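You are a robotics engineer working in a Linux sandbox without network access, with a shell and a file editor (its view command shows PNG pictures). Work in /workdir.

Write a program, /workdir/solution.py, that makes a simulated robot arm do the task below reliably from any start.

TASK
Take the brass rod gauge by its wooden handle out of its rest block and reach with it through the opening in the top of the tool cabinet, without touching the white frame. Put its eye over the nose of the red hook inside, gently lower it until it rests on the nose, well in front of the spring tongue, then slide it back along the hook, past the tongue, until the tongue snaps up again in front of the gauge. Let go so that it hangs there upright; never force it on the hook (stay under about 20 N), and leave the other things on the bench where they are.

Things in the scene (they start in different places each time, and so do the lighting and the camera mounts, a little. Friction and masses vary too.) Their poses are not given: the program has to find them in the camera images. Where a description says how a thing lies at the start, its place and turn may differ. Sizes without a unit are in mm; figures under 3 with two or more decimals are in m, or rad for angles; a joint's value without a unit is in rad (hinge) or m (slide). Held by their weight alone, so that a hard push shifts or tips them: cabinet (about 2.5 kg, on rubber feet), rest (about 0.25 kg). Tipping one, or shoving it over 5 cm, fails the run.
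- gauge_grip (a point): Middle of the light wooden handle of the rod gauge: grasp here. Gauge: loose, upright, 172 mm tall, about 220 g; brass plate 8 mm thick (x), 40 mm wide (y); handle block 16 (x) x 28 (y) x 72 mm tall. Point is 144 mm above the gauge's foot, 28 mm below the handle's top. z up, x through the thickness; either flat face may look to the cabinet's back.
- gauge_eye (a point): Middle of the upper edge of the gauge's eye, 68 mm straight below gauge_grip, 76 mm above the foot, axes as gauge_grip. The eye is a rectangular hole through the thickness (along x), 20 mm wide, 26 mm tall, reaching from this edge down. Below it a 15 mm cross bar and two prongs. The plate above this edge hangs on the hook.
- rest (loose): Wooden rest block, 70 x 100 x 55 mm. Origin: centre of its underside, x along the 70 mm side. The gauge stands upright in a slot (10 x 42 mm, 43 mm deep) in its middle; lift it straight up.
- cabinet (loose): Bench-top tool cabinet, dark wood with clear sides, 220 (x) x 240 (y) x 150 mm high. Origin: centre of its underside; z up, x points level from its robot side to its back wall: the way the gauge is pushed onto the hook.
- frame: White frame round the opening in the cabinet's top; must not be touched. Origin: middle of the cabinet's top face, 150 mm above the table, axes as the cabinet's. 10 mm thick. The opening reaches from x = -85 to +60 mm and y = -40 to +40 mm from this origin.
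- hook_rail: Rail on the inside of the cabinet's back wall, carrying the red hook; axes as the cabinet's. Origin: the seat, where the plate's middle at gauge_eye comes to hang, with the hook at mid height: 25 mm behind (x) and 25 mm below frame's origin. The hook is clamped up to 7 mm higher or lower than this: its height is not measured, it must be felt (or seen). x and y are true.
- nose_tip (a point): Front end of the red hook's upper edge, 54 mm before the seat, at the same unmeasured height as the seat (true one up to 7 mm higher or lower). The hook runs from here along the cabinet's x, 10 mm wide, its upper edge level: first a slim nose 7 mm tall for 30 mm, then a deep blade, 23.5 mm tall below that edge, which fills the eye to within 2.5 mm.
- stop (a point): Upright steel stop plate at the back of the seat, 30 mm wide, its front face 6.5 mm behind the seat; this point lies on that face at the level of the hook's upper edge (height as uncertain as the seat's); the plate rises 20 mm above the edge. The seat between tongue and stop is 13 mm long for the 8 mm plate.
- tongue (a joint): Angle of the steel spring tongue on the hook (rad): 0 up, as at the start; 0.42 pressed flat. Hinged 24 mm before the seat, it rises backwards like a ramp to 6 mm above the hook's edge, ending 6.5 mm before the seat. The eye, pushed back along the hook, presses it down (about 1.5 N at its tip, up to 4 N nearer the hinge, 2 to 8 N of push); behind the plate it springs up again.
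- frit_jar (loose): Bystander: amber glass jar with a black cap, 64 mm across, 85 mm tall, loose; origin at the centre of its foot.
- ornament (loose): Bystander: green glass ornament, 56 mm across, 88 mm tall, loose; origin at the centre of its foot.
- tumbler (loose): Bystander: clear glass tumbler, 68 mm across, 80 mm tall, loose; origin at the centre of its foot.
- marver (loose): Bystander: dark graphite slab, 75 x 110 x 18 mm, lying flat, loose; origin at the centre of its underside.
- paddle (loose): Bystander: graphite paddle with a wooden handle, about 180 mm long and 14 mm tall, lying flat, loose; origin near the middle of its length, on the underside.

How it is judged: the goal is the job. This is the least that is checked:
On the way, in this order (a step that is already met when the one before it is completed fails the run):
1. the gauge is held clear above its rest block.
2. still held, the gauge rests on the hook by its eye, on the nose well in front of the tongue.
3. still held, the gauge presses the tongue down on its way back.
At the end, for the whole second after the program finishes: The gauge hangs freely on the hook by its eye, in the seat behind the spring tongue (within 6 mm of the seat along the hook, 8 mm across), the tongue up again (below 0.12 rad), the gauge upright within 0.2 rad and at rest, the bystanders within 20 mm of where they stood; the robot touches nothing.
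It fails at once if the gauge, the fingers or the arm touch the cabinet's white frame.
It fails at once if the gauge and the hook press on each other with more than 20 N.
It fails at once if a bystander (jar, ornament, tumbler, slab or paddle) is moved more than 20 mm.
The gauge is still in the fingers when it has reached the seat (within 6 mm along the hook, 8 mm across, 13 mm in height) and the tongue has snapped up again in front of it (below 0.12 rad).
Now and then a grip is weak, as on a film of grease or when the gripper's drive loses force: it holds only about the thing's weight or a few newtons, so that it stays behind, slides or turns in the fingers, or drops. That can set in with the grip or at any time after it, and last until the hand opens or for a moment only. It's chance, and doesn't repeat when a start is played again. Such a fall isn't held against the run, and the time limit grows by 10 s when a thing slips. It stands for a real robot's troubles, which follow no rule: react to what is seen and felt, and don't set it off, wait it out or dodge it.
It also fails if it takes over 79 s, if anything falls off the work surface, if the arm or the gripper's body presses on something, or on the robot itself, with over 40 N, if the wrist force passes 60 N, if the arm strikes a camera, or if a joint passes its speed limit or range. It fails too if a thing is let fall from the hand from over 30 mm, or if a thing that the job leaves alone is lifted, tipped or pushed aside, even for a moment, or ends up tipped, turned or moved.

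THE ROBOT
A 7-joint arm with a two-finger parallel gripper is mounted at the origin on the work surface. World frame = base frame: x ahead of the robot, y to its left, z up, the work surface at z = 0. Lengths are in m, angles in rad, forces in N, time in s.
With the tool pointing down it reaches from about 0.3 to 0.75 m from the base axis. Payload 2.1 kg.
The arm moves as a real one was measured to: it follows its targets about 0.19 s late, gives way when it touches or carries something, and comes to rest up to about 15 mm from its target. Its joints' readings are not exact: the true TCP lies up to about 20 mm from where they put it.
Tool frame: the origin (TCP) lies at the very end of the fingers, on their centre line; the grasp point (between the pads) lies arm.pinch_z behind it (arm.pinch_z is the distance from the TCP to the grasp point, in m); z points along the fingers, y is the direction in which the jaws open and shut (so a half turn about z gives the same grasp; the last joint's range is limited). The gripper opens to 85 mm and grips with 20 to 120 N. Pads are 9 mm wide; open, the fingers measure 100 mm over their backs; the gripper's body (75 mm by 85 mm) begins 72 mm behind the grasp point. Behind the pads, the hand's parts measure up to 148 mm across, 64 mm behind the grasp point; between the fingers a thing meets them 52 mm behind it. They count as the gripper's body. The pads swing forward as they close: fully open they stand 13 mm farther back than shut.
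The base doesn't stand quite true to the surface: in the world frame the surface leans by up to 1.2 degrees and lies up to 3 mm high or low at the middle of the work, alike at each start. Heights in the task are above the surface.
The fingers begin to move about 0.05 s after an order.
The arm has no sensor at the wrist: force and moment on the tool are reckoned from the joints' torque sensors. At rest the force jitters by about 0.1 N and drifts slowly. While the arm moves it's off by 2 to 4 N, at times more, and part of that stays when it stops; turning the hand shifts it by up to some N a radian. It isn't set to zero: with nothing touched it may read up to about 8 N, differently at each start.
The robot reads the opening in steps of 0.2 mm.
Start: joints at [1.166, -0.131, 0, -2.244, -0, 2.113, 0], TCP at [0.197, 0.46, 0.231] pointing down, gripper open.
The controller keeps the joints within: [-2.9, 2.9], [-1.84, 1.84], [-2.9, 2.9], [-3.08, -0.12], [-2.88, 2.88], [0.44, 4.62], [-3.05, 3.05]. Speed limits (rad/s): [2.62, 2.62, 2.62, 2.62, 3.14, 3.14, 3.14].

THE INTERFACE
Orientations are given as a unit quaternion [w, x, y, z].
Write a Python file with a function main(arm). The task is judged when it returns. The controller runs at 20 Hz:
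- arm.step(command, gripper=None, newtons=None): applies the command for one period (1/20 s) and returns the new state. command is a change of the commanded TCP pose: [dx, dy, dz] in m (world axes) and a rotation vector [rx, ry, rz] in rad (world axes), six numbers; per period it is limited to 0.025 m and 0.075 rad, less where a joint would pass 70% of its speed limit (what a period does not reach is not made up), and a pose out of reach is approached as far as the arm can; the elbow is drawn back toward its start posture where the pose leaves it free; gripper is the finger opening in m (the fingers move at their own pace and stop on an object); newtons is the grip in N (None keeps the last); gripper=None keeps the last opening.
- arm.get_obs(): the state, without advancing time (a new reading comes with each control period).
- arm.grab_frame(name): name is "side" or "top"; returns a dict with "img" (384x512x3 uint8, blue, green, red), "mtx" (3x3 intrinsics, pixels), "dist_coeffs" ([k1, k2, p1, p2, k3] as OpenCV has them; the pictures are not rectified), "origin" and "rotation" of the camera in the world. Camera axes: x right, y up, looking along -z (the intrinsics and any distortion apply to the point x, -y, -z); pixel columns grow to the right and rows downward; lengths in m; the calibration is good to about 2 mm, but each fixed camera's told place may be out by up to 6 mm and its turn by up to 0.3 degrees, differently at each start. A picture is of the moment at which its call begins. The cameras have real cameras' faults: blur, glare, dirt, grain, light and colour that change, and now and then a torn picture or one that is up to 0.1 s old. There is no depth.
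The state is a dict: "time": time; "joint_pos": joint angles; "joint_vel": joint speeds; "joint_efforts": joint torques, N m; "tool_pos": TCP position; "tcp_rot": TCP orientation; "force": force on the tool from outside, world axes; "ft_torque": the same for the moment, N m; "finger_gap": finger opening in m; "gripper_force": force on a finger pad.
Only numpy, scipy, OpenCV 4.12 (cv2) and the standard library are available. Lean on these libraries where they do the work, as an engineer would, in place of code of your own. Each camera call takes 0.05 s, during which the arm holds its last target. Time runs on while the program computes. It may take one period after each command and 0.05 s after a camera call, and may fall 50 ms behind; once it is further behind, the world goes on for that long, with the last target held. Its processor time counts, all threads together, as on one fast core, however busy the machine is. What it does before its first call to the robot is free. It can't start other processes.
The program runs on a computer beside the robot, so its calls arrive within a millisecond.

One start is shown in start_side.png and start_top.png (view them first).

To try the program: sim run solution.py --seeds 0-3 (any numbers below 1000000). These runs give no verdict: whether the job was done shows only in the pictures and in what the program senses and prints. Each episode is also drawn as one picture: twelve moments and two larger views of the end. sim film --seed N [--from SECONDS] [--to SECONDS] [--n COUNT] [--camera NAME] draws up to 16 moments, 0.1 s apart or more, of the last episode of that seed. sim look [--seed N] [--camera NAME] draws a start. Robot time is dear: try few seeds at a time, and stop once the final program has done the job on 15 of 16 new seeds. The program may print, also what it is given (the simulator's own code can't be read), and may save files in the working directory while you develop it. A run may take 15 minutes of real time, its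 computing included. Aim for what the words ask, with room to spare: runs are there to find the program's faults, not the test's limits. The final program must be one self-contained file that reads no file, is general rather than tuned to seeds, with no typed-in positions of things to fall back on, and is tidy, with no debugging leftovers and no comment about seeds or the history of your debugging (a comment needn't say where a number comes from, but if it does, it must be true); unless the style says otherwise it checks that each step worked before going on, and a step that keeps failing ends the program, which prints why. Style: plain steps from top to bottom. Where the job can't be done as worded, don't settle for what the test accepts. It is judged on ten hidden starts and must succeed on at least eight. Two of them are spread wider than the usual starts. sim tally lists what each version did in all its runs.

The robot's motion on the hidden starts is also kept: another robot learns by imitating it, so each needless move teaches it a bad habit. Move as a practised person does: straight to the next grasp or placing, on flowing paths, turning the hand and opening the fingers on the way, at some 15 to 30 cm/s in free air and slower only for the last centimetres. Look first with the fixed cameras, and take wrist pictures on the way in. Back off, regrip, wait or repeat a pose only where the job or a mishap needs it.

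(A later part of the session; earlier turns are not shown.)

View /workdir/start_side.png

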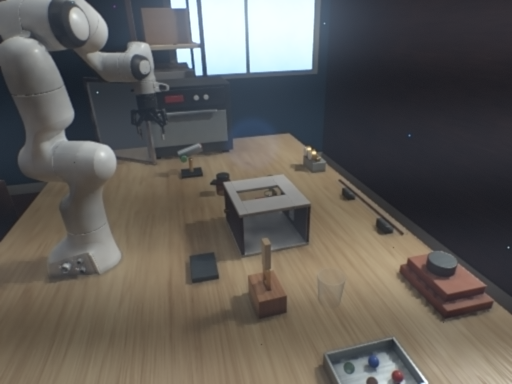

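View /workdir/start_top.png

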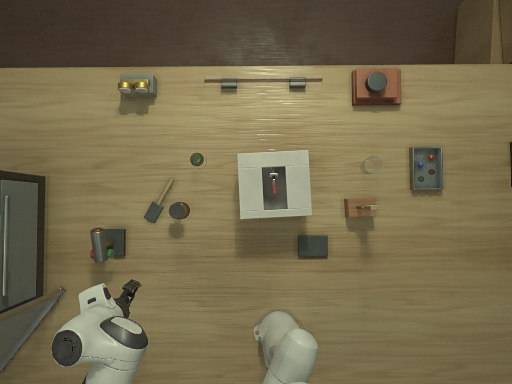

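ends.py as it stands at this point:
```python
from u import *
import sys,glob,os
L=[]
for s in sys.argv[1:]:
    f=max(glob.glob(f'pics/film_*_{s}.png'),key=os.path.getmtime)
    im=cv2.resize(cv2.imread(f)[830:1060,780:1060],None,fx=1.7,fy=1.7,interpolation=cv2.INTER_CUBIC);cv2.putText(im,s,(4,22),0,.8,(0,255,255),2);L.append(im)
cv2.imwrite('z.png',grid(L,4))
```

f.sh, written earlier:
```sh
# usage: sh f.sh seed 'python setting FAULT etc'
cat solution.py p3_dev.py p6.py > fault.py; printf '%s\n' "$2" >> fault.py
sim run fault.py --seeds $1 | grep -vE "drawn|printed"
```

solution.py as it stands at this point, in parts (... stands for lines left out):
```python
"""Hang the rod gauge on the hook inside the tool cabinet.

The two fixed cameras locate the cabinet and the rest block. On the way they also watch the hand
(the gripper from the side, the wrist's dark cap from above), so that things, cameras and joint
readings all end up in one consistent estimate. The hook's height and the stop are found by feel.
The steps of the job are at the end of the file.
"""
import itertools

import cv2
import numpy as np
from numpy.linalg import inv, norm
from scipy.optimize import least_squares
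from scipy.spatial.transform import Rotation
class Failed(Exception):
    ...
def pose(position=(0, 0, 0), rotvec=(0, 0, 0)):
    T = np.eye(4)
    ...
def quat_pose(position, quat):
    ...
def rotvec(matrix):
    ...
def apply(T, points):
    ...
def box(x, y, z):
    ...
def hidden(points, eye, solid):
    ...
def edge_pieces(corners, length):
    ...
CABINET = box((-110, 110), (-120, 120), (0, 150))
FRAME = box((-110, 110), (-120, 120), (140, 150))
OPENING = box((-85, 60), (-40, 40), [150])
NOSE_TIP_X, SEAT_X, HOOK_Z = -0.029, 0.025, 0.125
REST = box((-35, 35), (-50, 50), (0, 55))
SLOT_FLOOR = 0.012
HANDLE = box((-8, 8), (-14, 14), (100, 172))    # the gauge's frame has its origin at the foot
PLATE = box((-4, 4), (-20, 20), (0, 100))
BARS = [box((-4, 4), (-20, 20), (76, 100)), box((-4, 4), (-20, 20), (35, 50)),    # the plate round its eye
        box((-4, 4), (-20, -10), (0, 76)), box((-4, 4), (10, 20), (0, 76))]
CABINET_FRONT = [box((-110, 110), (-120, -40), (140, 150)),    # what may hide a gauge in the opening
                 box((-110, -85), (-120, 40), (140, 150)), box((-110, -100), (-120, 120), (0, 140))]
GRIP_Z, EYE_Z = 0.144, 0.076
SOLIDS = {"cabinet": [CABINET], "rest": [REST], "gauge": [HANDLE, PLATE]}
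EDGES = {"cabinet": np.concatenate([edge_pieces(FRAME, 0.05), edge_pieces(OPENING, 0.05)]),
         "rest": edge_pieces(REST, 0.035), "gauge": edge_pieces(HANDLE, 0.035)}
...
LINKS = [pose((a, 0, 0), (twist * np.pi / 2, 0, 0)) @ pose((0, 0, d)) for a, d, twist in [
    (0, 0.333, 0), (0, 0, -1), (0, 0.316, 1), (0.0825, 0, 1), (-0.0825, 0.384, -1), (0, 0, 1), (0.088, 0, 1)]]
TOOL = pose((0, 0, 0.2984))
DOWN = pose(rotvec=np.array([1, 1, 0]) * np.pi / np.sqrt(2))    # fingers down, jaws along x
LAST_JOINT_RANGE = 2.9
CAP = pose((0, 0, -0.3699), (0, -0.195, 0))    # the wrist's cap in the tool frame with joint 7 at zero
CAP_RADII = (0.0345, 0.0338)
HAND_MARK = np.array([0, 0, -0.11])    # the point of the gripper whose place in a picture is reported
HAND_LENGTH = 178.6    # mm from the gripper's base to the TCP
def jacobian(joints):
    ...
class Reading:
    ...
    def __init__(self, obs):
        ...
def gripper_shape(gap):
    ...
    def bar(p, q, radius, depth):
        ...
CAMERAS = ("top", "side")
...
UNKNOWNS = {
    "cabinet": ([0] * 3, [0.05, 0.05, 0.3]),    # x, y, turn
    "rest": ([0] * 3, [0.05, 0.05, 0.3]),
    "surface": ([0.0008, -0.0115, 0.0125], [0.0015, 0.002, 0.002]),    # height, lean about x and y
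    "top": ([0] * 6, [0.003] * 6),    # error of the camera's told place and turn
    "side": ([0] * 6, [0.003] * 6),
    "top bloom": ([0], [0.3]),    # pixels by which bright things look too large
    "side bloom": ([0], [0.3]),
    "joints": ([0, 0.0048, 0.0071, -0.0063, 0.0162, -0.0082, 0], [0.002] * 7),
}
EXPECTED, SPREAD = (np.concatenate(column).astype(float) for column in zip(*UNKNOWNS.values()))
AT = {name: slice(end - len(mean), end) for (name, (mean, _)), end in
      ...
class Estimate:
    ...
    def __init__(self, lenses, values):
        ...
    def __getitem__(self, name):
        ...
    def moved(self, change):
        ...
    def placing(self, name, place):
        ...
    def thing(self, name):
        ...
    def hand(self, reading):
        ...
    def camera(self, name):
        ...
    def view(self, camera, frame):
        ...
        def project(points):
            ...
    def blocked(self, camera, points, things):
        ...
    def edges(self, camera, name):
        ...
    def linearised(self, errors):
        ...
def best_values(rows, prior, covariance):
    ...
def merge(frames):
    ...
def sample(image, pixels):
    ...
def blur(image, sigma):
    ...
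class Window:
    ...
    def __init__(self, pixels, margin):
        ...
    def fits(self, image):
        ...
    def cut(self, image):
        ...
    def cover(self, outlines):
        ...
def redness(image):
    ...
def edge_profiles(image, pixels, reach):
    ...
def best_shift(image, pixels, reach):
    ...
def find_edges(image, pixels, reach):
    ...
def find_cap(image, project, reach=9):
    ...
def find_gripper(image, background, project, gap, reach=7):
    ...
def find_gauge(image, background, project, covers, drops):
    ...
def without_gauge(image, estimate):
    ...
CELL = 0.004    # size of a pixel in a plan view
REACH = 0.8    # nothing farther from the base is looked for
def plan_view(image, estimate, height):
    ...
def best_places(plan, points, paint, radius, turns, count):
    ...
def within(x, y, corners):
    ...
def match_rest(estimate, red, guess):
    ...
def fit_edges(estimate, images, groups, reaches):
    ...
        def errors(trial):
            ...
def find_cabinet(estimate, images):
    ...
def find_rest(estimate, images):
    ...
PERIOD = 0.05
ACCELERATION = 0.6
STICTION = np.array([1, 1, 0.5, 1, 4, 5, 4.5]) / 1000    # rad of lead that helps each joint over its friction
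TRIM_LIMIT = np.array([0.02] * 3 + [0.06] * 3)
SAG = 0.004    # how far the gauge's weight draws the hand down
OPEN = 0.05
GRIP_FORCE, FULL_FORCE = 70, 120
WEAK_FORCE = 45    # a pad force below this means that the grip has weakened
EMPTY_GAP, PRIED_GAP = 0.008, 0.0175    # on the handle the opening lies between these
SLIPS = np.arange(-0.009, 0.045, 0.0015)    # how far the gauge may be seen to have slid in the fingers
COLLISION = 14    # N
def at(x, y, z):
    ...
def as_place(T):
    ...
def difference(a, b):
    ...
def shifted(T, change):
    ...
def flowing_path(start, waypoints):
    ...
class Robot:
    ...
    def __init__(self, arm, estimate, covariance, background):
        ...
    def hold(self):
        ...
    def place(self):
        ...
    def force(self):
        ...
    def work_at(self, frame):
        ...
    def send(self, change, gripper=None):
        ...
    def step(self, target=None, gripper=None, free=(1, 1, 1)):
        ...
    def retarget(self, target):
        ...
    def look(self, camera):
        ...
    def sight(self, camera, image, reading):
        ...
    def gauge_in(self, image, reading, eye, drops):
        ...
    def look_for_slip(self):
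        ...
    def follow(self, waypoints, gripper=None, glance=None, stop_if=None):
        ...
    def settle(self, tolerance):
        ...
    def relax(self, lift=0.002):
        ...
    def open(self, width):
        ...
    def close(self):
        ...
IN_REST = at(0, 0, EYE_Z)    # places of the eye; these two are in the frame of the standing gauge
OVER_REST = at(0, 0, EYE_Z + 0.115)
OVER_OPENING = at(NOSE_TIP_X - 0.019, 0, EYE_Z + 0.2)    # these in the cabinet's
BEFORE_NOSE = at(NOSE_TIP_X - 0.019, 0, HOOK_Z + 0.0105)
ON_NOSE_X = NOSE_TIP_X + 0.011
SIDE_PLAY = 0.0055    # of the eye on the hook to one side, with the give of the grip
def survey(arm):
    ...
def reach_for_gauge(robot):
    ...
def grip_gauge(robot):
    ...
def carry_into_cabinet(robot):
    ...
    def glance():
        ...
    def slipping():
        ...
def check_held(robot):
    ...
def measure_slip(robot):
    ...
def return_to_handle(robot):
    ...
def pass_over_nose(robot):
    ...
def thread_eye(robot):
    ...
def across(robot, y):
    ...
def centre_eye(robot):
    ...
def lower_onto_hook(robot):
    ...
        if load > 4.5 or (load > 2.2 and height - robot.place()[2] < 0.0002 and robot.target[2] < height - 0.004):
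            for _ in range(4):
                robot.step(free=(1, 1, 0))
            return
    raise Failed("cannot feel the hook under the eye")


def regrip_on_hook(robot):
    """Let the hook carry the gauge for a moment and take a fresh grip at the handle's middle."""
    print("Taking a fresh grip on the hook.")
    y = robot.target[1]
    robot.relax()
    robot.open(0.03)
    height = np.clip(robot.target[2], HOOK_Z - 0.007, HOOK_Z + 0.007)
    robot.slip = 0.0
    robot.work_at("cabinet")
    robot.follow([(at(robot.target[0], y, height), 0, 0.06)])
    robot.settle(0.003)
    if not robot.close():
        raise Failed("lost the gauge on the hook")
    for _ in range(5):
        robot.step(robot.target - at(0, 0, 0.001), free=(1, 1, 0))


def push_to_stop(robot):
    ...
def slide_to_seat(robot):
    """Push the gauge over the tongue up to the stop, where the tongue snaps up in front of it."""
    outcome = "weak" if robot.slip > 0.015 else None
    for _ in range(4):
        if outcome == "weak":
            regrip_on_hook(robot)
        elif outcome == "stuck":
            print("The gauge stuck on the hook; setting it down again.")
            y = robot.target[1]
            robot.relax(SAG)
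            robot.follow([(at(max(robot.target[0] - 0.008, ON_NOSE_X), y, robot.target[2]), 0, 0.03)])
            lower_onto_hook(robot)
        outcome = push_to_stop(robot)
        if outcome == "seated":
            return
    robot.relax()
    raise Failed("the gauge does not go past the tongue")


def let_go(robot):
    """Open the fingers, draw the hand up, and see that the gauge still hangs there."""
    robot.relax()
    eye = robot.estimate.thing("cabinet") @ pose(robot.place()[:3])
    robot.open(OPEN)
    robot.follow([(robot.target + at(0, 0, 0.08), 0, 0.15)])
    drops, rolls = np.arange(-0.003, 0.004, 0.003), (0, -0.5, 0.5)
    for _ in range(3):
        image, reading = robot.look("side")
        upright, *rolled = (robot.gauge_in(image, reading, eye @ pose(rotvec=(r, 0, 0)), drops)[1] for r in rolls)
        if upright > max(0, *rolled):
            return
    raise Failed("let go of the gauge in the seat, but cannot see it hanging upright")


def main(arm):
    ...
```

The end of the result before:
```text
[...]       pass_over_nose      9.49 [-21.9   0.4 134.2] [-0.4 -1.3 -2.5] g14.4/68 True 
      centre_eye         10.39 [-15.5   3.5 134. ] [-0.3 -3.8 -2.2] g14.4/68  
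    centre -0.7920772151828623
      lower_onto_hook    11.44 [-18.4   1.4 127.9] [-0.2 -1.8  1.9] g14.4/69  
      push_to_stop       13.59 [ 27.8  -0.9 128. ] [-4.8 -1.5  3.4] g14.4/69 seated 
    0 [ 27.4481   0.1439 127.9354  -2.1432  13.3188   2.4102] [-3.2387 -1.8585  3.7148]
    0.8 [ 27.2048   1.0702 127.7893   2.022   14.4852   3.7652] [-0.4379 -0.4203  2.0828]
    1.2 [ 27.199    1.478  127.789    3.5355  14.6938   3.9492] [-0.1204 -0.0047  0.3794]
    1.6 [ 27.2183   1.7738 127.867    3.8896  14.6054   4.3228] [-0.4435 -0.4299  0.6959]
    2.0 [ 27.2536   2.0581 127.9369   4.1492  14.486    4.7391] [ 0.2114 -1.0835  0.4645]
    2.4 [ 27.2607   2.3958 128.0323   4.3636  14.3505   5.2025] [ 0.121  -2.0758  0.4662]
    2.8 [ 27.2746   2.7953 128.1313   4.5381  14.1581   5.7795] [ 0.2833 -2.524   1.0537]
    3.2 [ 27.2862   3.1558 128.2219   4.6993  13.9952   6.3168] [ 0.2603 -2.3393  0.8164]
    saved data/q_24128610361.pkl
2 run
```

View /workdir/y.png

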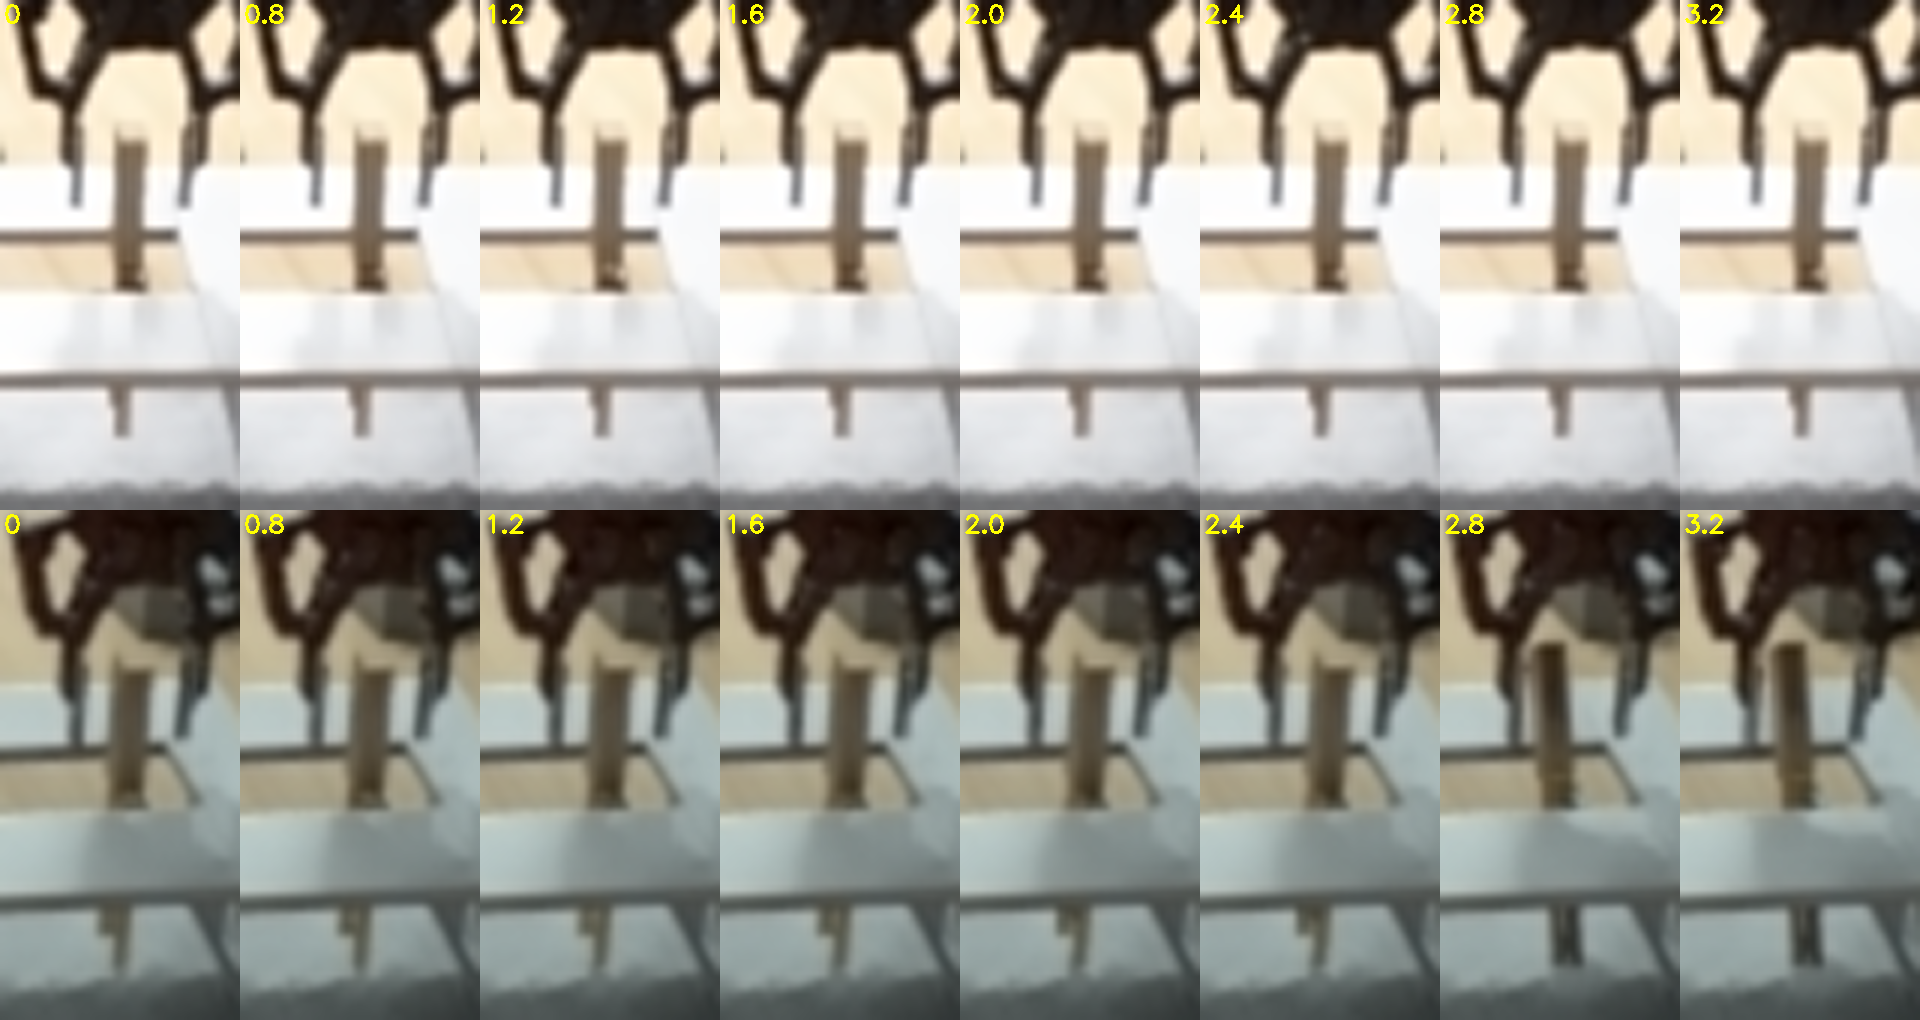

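```bash
cd /workdir && python3 - <<'EOF'
s=open('solution.py').read()
a=s.index('def regrip_on_hook'); b=s.index('def let_go')
s=s[:a]+'''def regrip_on_nose(robot):
    """Let the nose carry the gauge for a moment and take a fresh grip at the handle's middle."""
    print("Taking a fresh grip while the gauge rests on the nose.")
    y = robot.target[1]
    robot.relax()
    robot.open(0.03)
    height = np.clip(robot.target[2], HOOK_Z - 0.007, HOOK_Z + 0.007)
    robot.slip = 0.0
    robot.work_at("cabinet")
    robot.follow([(at(robot.target[0], y, height), 0, 0.06)])
    robot.settle(0.003)
    if not robot.close():
        raise Failed("lost the gauge on the hook")
    for _ in range(5):
        robot.step(robot.target - at(0, 0, 0.001), free=(1, 1, 0))


def push_to_stop(robot):
    """Slide the gauge back along the hook; False if it sticks, or pries the fingers open, before the seat."""
    zero, xs = robot.force(), [robot.place()[0]] * 5
    while xs[-1] < SEAT_X + 0.012:
        robot.step(robot.target + at(0.028 * PERIOD, 0, 0), free=(0, 1, 0))
        check_held(robot)
        xs.append(robot.place()[0])
        if xs[-1] > SEAT_X and xs[-1] - xs[-5] < 0.0006:
            return True
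        if robot.now.gap > PRIED_GAP:
            return xs[-1] > SEAT_X + 0.002
        if (robot.force() - zero)[0] < -10 or robot.target[0] > xs[-1] + 0.03:
            return xs[-1] > SEAT_X - 0.002
    robot.relax()
    raise Failed("cannot feel the stop behind the seat")


def slide_to_seat(robot):
    """Push the gauge over the tongue up to the stop, where the tongue snaps up in front of it."""
    if robot.slip > 0.033 or robot.now.squeeze < 12:    # too poor a hold to press the tongue down with
        regrip_on_nose(robot)
    for attempt in range(3):
        if attempt:
            print("The gauge stuck on the way to the seat; going back to the nose.")
            y = robot.target[1]
            robot.relax(SAG)
            robot.follow([(at(ON_NOSE_X, y, robot.target[2]), 0, 0.04)])
            lower_onto_hook(robot)
            regrip_on_nose(robot)
        if push_to_stop(robot):
            return
    robot.relax()
    raise Failed("the gauge does not go past the tongue")


'''+s[b:]
s=s.replace("The hook's height and the stop are found by feel.\nThe steps","The hook's middle, its height and the stop are\nfound by feel. The steps")
open('solution.py','w').write(s)
EOF
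sed -i 's/regrip_on_hook/regrip_on_nose/' p3_dev.py
sh f.sh 13 'FAULT=(lambda r:r.grasp is not None,0.0168,11,True)'
sh f.sh 2 'FAULT=(lambda r:r.frame=="cabinet" and r.place()[0]>-0.005 and r.place()[2]<0.14 and abs(r.place()[1])<0.01,0.01592,None,False)
_m=_mask
def _mask(o):
    if F.on and 12<F.n<22: o=dict(o); o["finger_gap"]=0.018
    return o'
python3 ends.py 2 13
```

View /workdir/z.png

```text
seed 13: ran (18.99 s, 0.29 s of it while the program computed)
  peaks (forces smoothed over 0.04 s; joint_speed as a share of its limit): {'wrist_N': 5.34, 'joint_speed': 0.31}
      grip_gauge          5.89 [ 1.7 -1.1 76.2] [-0.  -0.1  5.4] g14.4/69  
       >> fault on 5.8917
       >> fault off 6.4417
    The grip weakened on the way; the gauge has slid down 25 mm.
      carry_into_cabinet 10.64 [-49.8   0.4 144.1] [ 1.3 -0.2 -1.1] g10.9/119 True 0.023999999999999987
      pass_over_nose     11.79 [-22.9   0.4 133.5] [ 0.1 -0.6 -2.3] g10.9/119 True 
      centre_eye         12.69 [-16.4   3.1 134.9] [ 1.7 -1.2 -2.3] g10.9/119  
      lower_onto_hook    13.99 [-17.9  -1.5 122.2] [ 0.3 -0.4  2.7] g10.9/119  
      push_to_stop       16.14 [ 30.   -0.1 122.3] [-2.3  0.3  2.7] g10.9/119 True 
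    The gauge hangs in the seat.
    saved data/q_24202414215.pkl
1 run
seed 2: ran (21.28 s, 0.28 s of it while the program computed)
  peaks (forces smoothed over 0.04 s; joint_speed as a share of its limit): {'wrist_N': 7.18, 'joint_speed': 0.2}
      grip_gauge          3.93 [ 0.5  0.4 76.2] [ 1.3 -1.3  4.4] g14.4/68  
      carry_into_cabinet  8.33 [-49.7  -0.7 141.8] [-0.2 -0.5 -1.9] g14.4/68 True -1.734723475976807e-18
      pass_over_nose      9.48 [-21.9   0.4 134.3] [-0.6 -1.  -2.5] g14.4/68 True 
      centre_eye         10.38 [-15.5   3.5 134. ] [-0.2 -3.7 -2.3] g14.4/68  
      lower_onto_hook    11.43 [-18.4   1.4 127.9] [-0.1 -1.7  1.9] g14.4/69  
       >> fault on 12.3833
      push_to_stop       13.03 [ 18.   -0.6 127.8] [-1.1 -1.4  1.9] g18.0/8 False 
    The gauge stuck on the way to the seat; going back to the nose.
      lower_onto_hook    15.08 [-18.7  -0.  127.6] [1.3 0.6 3.1] g16.0/8  
    Taking a fresh grip while the gauge rests on the nose.
       >> fault off 15.3833
      regrip_on_nose     16.23 [-18.5   0.2 127.8] [0.9 1.  1.1] g14.4/68  
      push_to_stop       18.48 [ 27.8  -0.7 127.8] [-4.3  1.   5.5] g14.4/68 True 
    The gauge hangs in the seat.
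    saved data/q_24233522500.pkl
1 run
```

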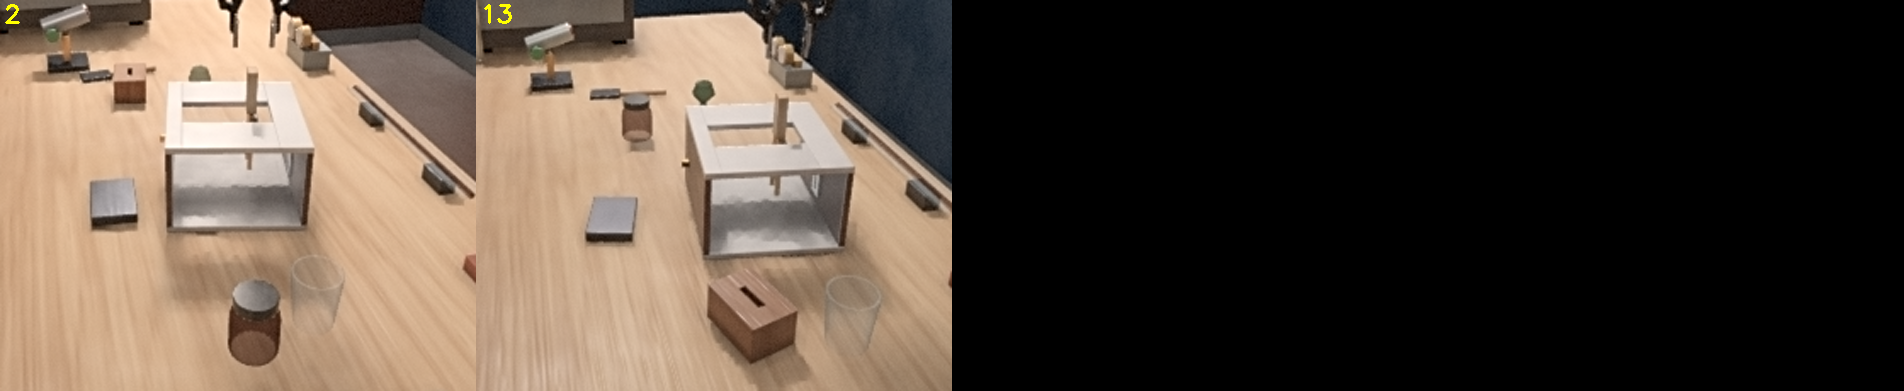

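```bash
cd /workdir && python3 - <<'EOF'
import re,ast
s=open('solution.py').read(); t=ast.parse(s)
names={n.name for n in ast.walk(t) if isinstance(n,(ast.FunctionDef,ast.ClassDef))}|{x.id for n in t.body if isinstance(n,ast.Assign) for x in ast.walk(n) if isinstance(x,ast.Name) and isinstance(x.ctx,ast.Store)}
print([n for n in names if len(re.findall(r'\b'+n+r'\b',s))<2], max(map(len,s.splitlines())), len(s.splitlines()))
EOF
head -8 solution.py; sim run solution.py --seeds 5000-5007 | grep -vE "drawn|printed"; python3 ends.py $(seq 5000 5007)
```

View /workdir/z.png

```text
['__getitem__', 'main'] 123 1032
"""Hang the rod gauge on the hook inside the tool cabinet.

The two fixed cameras locate the cabinet and the rest block. On the way they also watch the hand
(the gripper from the side, the wrist's dark cap from above), so that things, cameras and joint
readings all end up in one consistent estimate. The hook's middle, its height and the stop are
found by feel. The steps of the job are at the end of the file.
"""
import itertools
seed 5000: ran (17.99 s, 0.29 s of it while the program computed)
  peaks (forces smoothed over 0.04 s; joint_speed as a share of its limit): {'wrist_N': 6.24, 'joint_speed': 0.26}
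    The gauge hangs in the seat.
seed 5001: ran (19.27 s, 1.27 s of it while the program computed)
  peaks (forces smoothed over 0.04 s; joint_speed as a share of its limit): {'wrist_N': 5.96, 'joint_speed': 0.25}
    The gauge hangs in the seat.
seed 5002: ran (19.19 s, 0.29 s of it while the program computed)
  peaks (forces smoothed over 0.04 s; joint_speed as a share of its limit): {'wrist_N': 6.38, 'joint_speed': 0.3}
    The grip weakened on the way; the gauge has slid down 1 mm.
    The gauge hangs in the seat.
seed 5003: ran (17.31 s, 0.31 s of it while the program computed)
  peaks (forces smoothed over 0.04 s; joint_speed as a share of its limit): {'wrist_N': 5.78, 'joint_speed': 0.29}
    The gauge hangs in the seat.
seed 5004: ran (16.56 s, 0.26 s of it while the program computed)
  peaks (forces smoothed over 0.04 s; joint_speed as a share of its limit): {'wrist_N': 6.06, 'joint_speed': 0.26}
    The gauge hangs in the seat.
seed 5005: ran (16.6 s, 0.3 s of it while the program computed)
  peaks (forces smoothed over 0.04 s; joint_speed as a share of its limit): {'wrist_N': 6.02, 'joint_speed': 0.22}
    The gauge hangs in the seat.
seed 5006: ran (16.15 s, 0.25 s of it while the program computed)
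  peaks (forces smoothed over 0.04 s; joint_speed as a share of its limit): {'wrist_N': 6.97, 'joint_speed': 0.24}
    The gauge hangs in the seat.
seed 5007: ran (17.99 s, 0.29 s of it while the program computed)
  peaks (forces smoothed over 0.04 s; joint_speed as a share of its limit): {'wrist_N': 6.56, 'joint_speed': 0.26}
    The gauge hangs in the seat.
8 run
```

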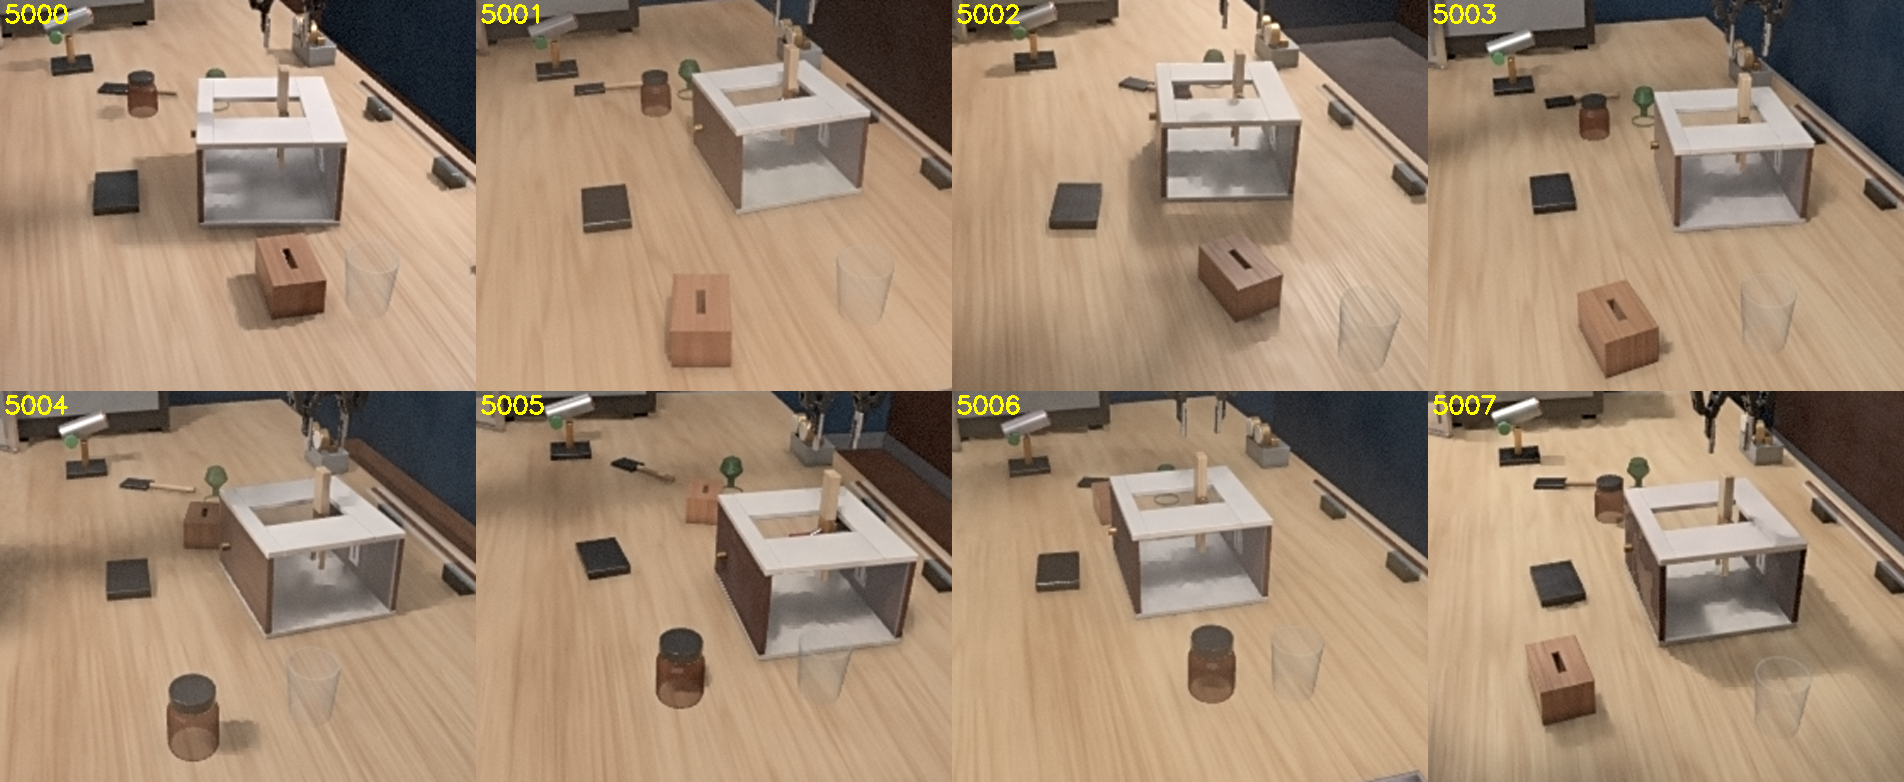

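```bash
cd /workdir && sim run solution.py --seeds 5008-5015 | grep -vE "drawn|printed"; python3 ends.py $(seq 5008 5015); sim tally | tail -2
```

View /workdir/z.png

```text
seed 5008: ran (18.1 s, 1.3 s of it while the program computed)
  peaks (forces smoothed over 0.04 s; joint_speed as a share of its limit): {'wrist_N': 5.64, 'joint_speed': 0.25}
    The gauge hangs in the seat.
seed 5009: ran (16.85 s, 0.3 s of it while the program computed)
  peaks (forces smoothed over 0.04 s; joint_speed as a share of its limit): {'wrist_N': 6.02, 'joint_speed': 0.28}
    The gauge hangs in the seat.
seed 5010: ran (16.02 s, 0.33 s of it while the program computed)
  peaks (forces smoothed over 0.04 s; joint_speed as a share of its limit): {'wrist_N': 7.08, 'joint_speed': 0.29}
    The gauge hangs in the seat.
seed 5011: ran (16.5 s, 0.3 s of it while the program computed)
  peaks (forces smoothed over 0.04 s; joint_speed as a share of its limit): {'wrist_N': 6.43, 'joint_speed': 0.22}
    The gauge hangs in the seat.
seed 5012: ran (17.74 s, 0.29 s of it while the program computed)
  peaks (forces smoothed over 0.04 s; joint_speed as a share of its limit): {'wrist_N': 6.07, 'joint_speed': 0.29}
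    The grip weakened on the way; the gauge has slid down 9 mm.
    The gauge hangs in the seat.
seed 5013: ran (17.56 s, 0.31 s of it while the program computed)
  peaks (forces smoothed over 0.04 s; joint_speed as a share of its limit): {'wrist_N': 6.49, 'joint_speed': 0.29}
    The gauge hangs in the seat.
seed 5014: ran (18.33 s, 0.28 s of it while the program computed)
  peaks (forces smoothed over 0.04 s; joint_speed as a share of its limit): {'wrist_N': 6.87, 'joint_speed': 0.25}
    The gauge hangs in the seat.
seed 5015: ran (6.81 s, 4.31 s of it while the program computed)
  peaks (forces smoothed over 0.04 s; joint_speed as a share of its limit): {'wrist_N': 0.03, 'joint_speed': 0.0}
    Stopped: cannot see the gauge in its rest.
8 run
version 25, fault.py: 1 runs, on seeds 2; peak wrist force 7 N, highest fall 0 mm, largest shift of a thing to be left alone 0 mm
version 26, solution.py as it stands: 16 runs, on seeds 5000-5015; peak wrist force 7 N, highest fall 0 mm, largest shift of a thing to be left alone 0 mm
Traceback (most recent call last):
  File "/workdir/ends.py", line 5, in <module>
    f=max(glob.glob(f'pics/film_*_{s}.png'),key=os.path.getmtime)
ValueError: max() iterable argument is empty
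```

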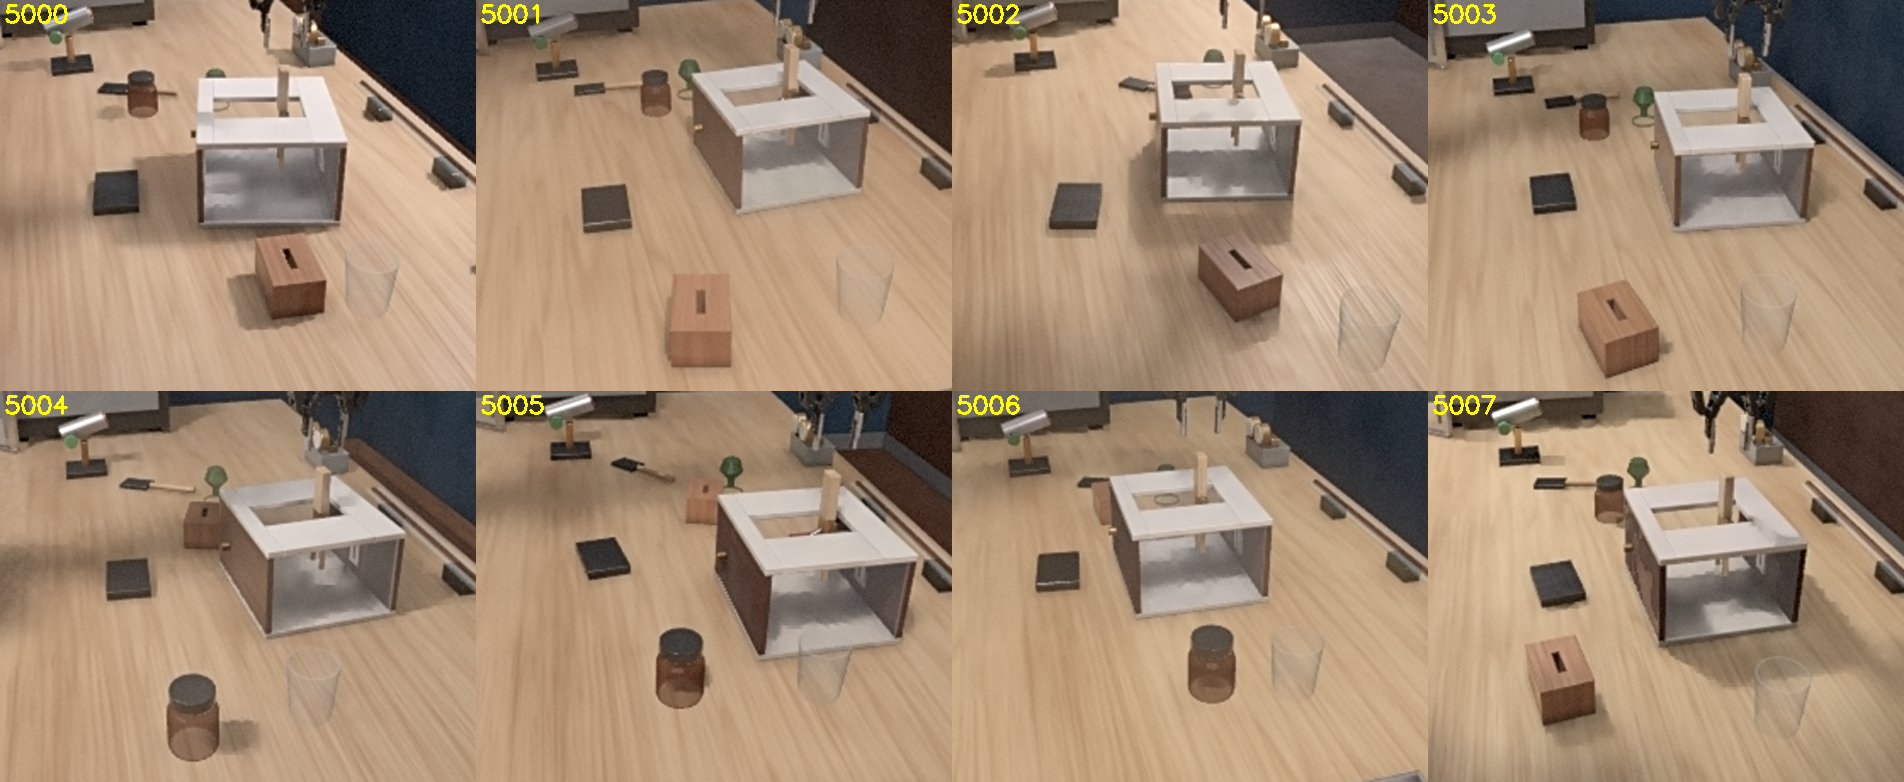

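```bash
cd /workdir && python3 ends.py $(seq 5008 5014); ls pics | grep 501; cat capture.py u.py; ls data | grep -E '^s[0-9]' | wc -l; ls *.py
```

View /workdir/z.png

```text
film_122_5010.png
film_122_5011.png
film_122_5012.png
film_122_5013.png
film_122_5014.png
import pickle, time, numpy as np
def main(arm):
    o=arm.get_obs()
    fr={n:[] for n in('side','top')}
    for i in range(4):
        for n in fr: fr[n].append(arm.grab_frame(n))
    pickle.dump((o,fr),open('data/cap_%d.pkl'%time.time_ns(),'wb'))
    np.set_printoptions(precision=4,suppress=True)
    print(arm.pinch_z,[a for a in dir(arm) if a[0]!='_'],o)
    for n in fr: print(n,{k:v for k,v in fr[n][0].items() if k!='img'})
import pickle, numpy as np, cv2
def load(i): return pickle.load(open(f'data/s{i}.pkl','rb'))
def grid(ims,n):
    while len(ims)%n: ims.append(np.zeros_like(ims[0]))
    return np.vstack([np.hstack(ims[i:i+n]) for i in range(0,len(ims),n)])
def avg(fr): return np.mean([f['img'] for f in fr],0).astype(np.uint8)
def crop(im,c,r,s,interp=cv2.INTER_CUBIC):
    p=cv2.getRectSubPix(im,(2*r,2*r),(int(c[0])+.5,int(c[1])+.5)); return cv2.resize(p,None,fx=s,fy=s,interpolation=interp)
56
capture.py
dev.py
ends.py
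exp1.py
exp2.py
fault.py
gapmap.py
hand.py
off.py
p1_vision.py
p2_motion.py
p3_dev.py
p4.py
p5.py
p6.py
plant.py
probe.py
solution.py
stab.py
t1.py
t10.py
t11.py
t12.py
t13.py
t14.py
t15.py
t16.py
t17.py
t2.py
t3.py
t4.py
t5.py
t6.py
t7.py
t8.py
t9.py
tr.py
u.py
vis.py
zoom.py
```

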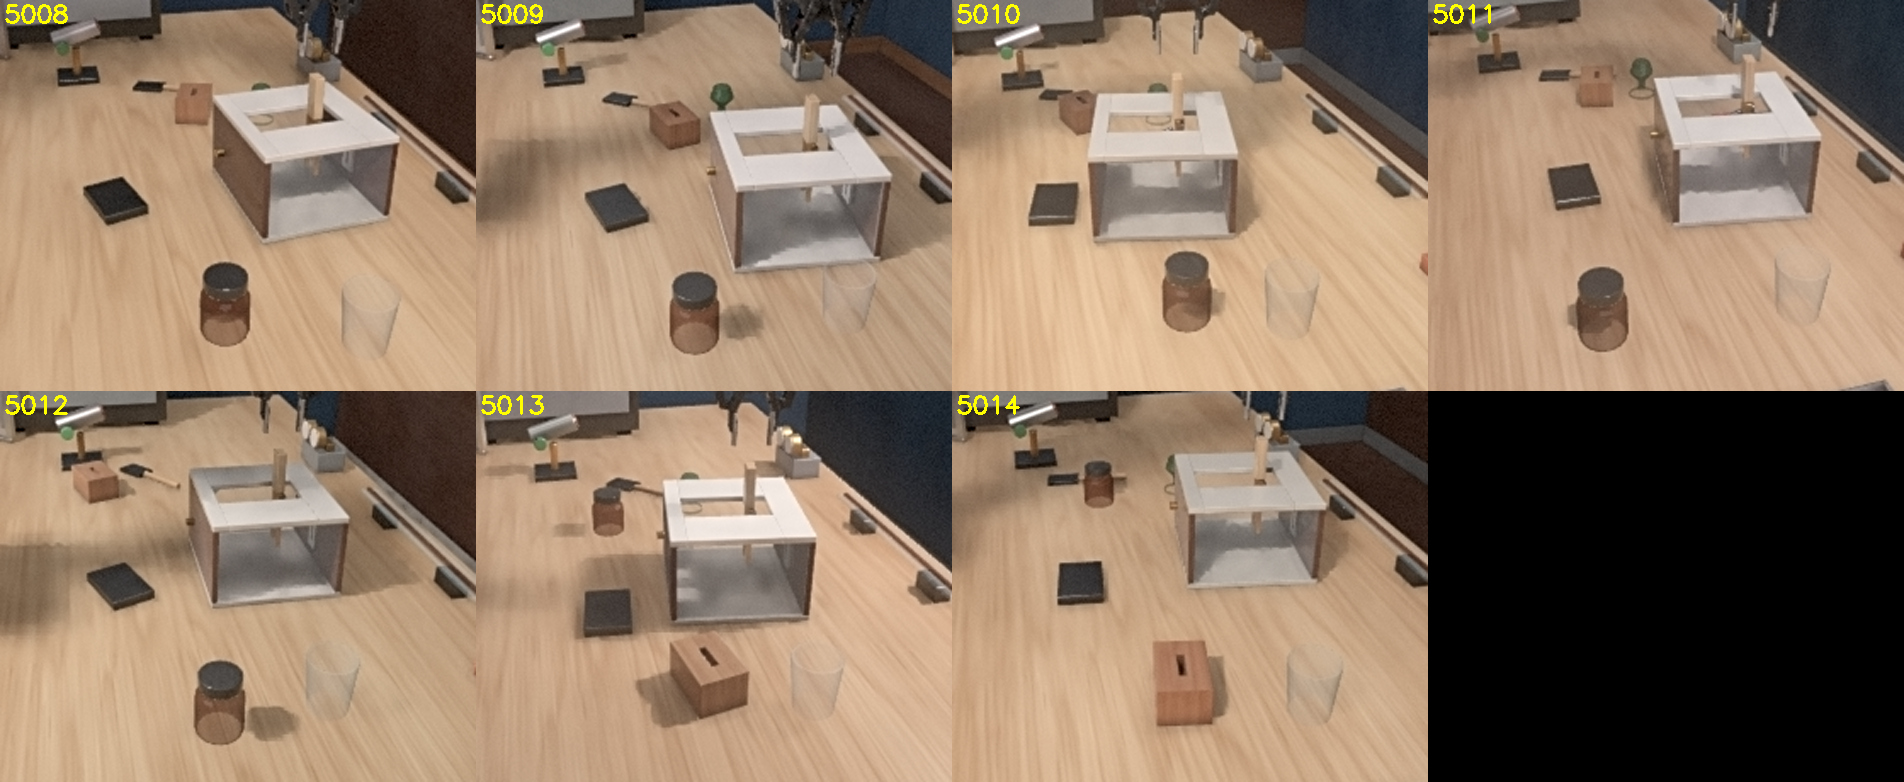

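```bash
cd /workdir && sim look --seed 5015 --camera top; sim look --seed 5015 --camera side; ls -t pics | head -3
```

```text
picture: /workdir/pics/look_9.png
picture: /workdir/pics/look_10.png
look_10.png
look_9.png
film_122_5014.png
```

View /workdir/pics/look_9.png

View /workdir/pics/look_10.png

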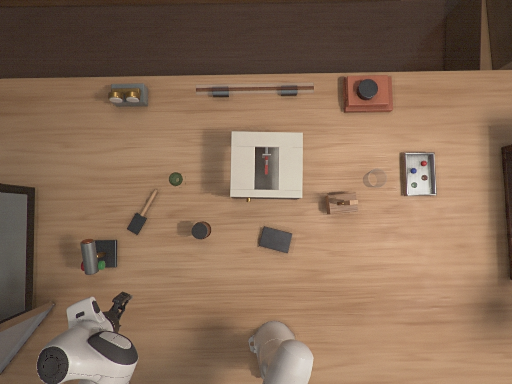

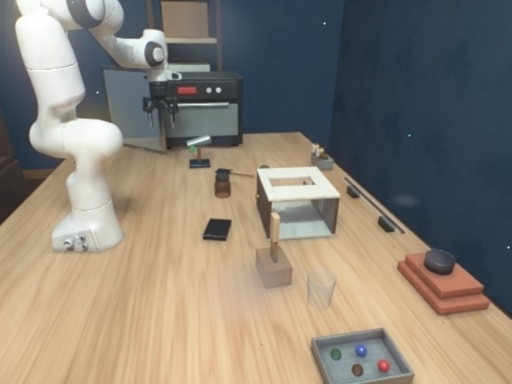

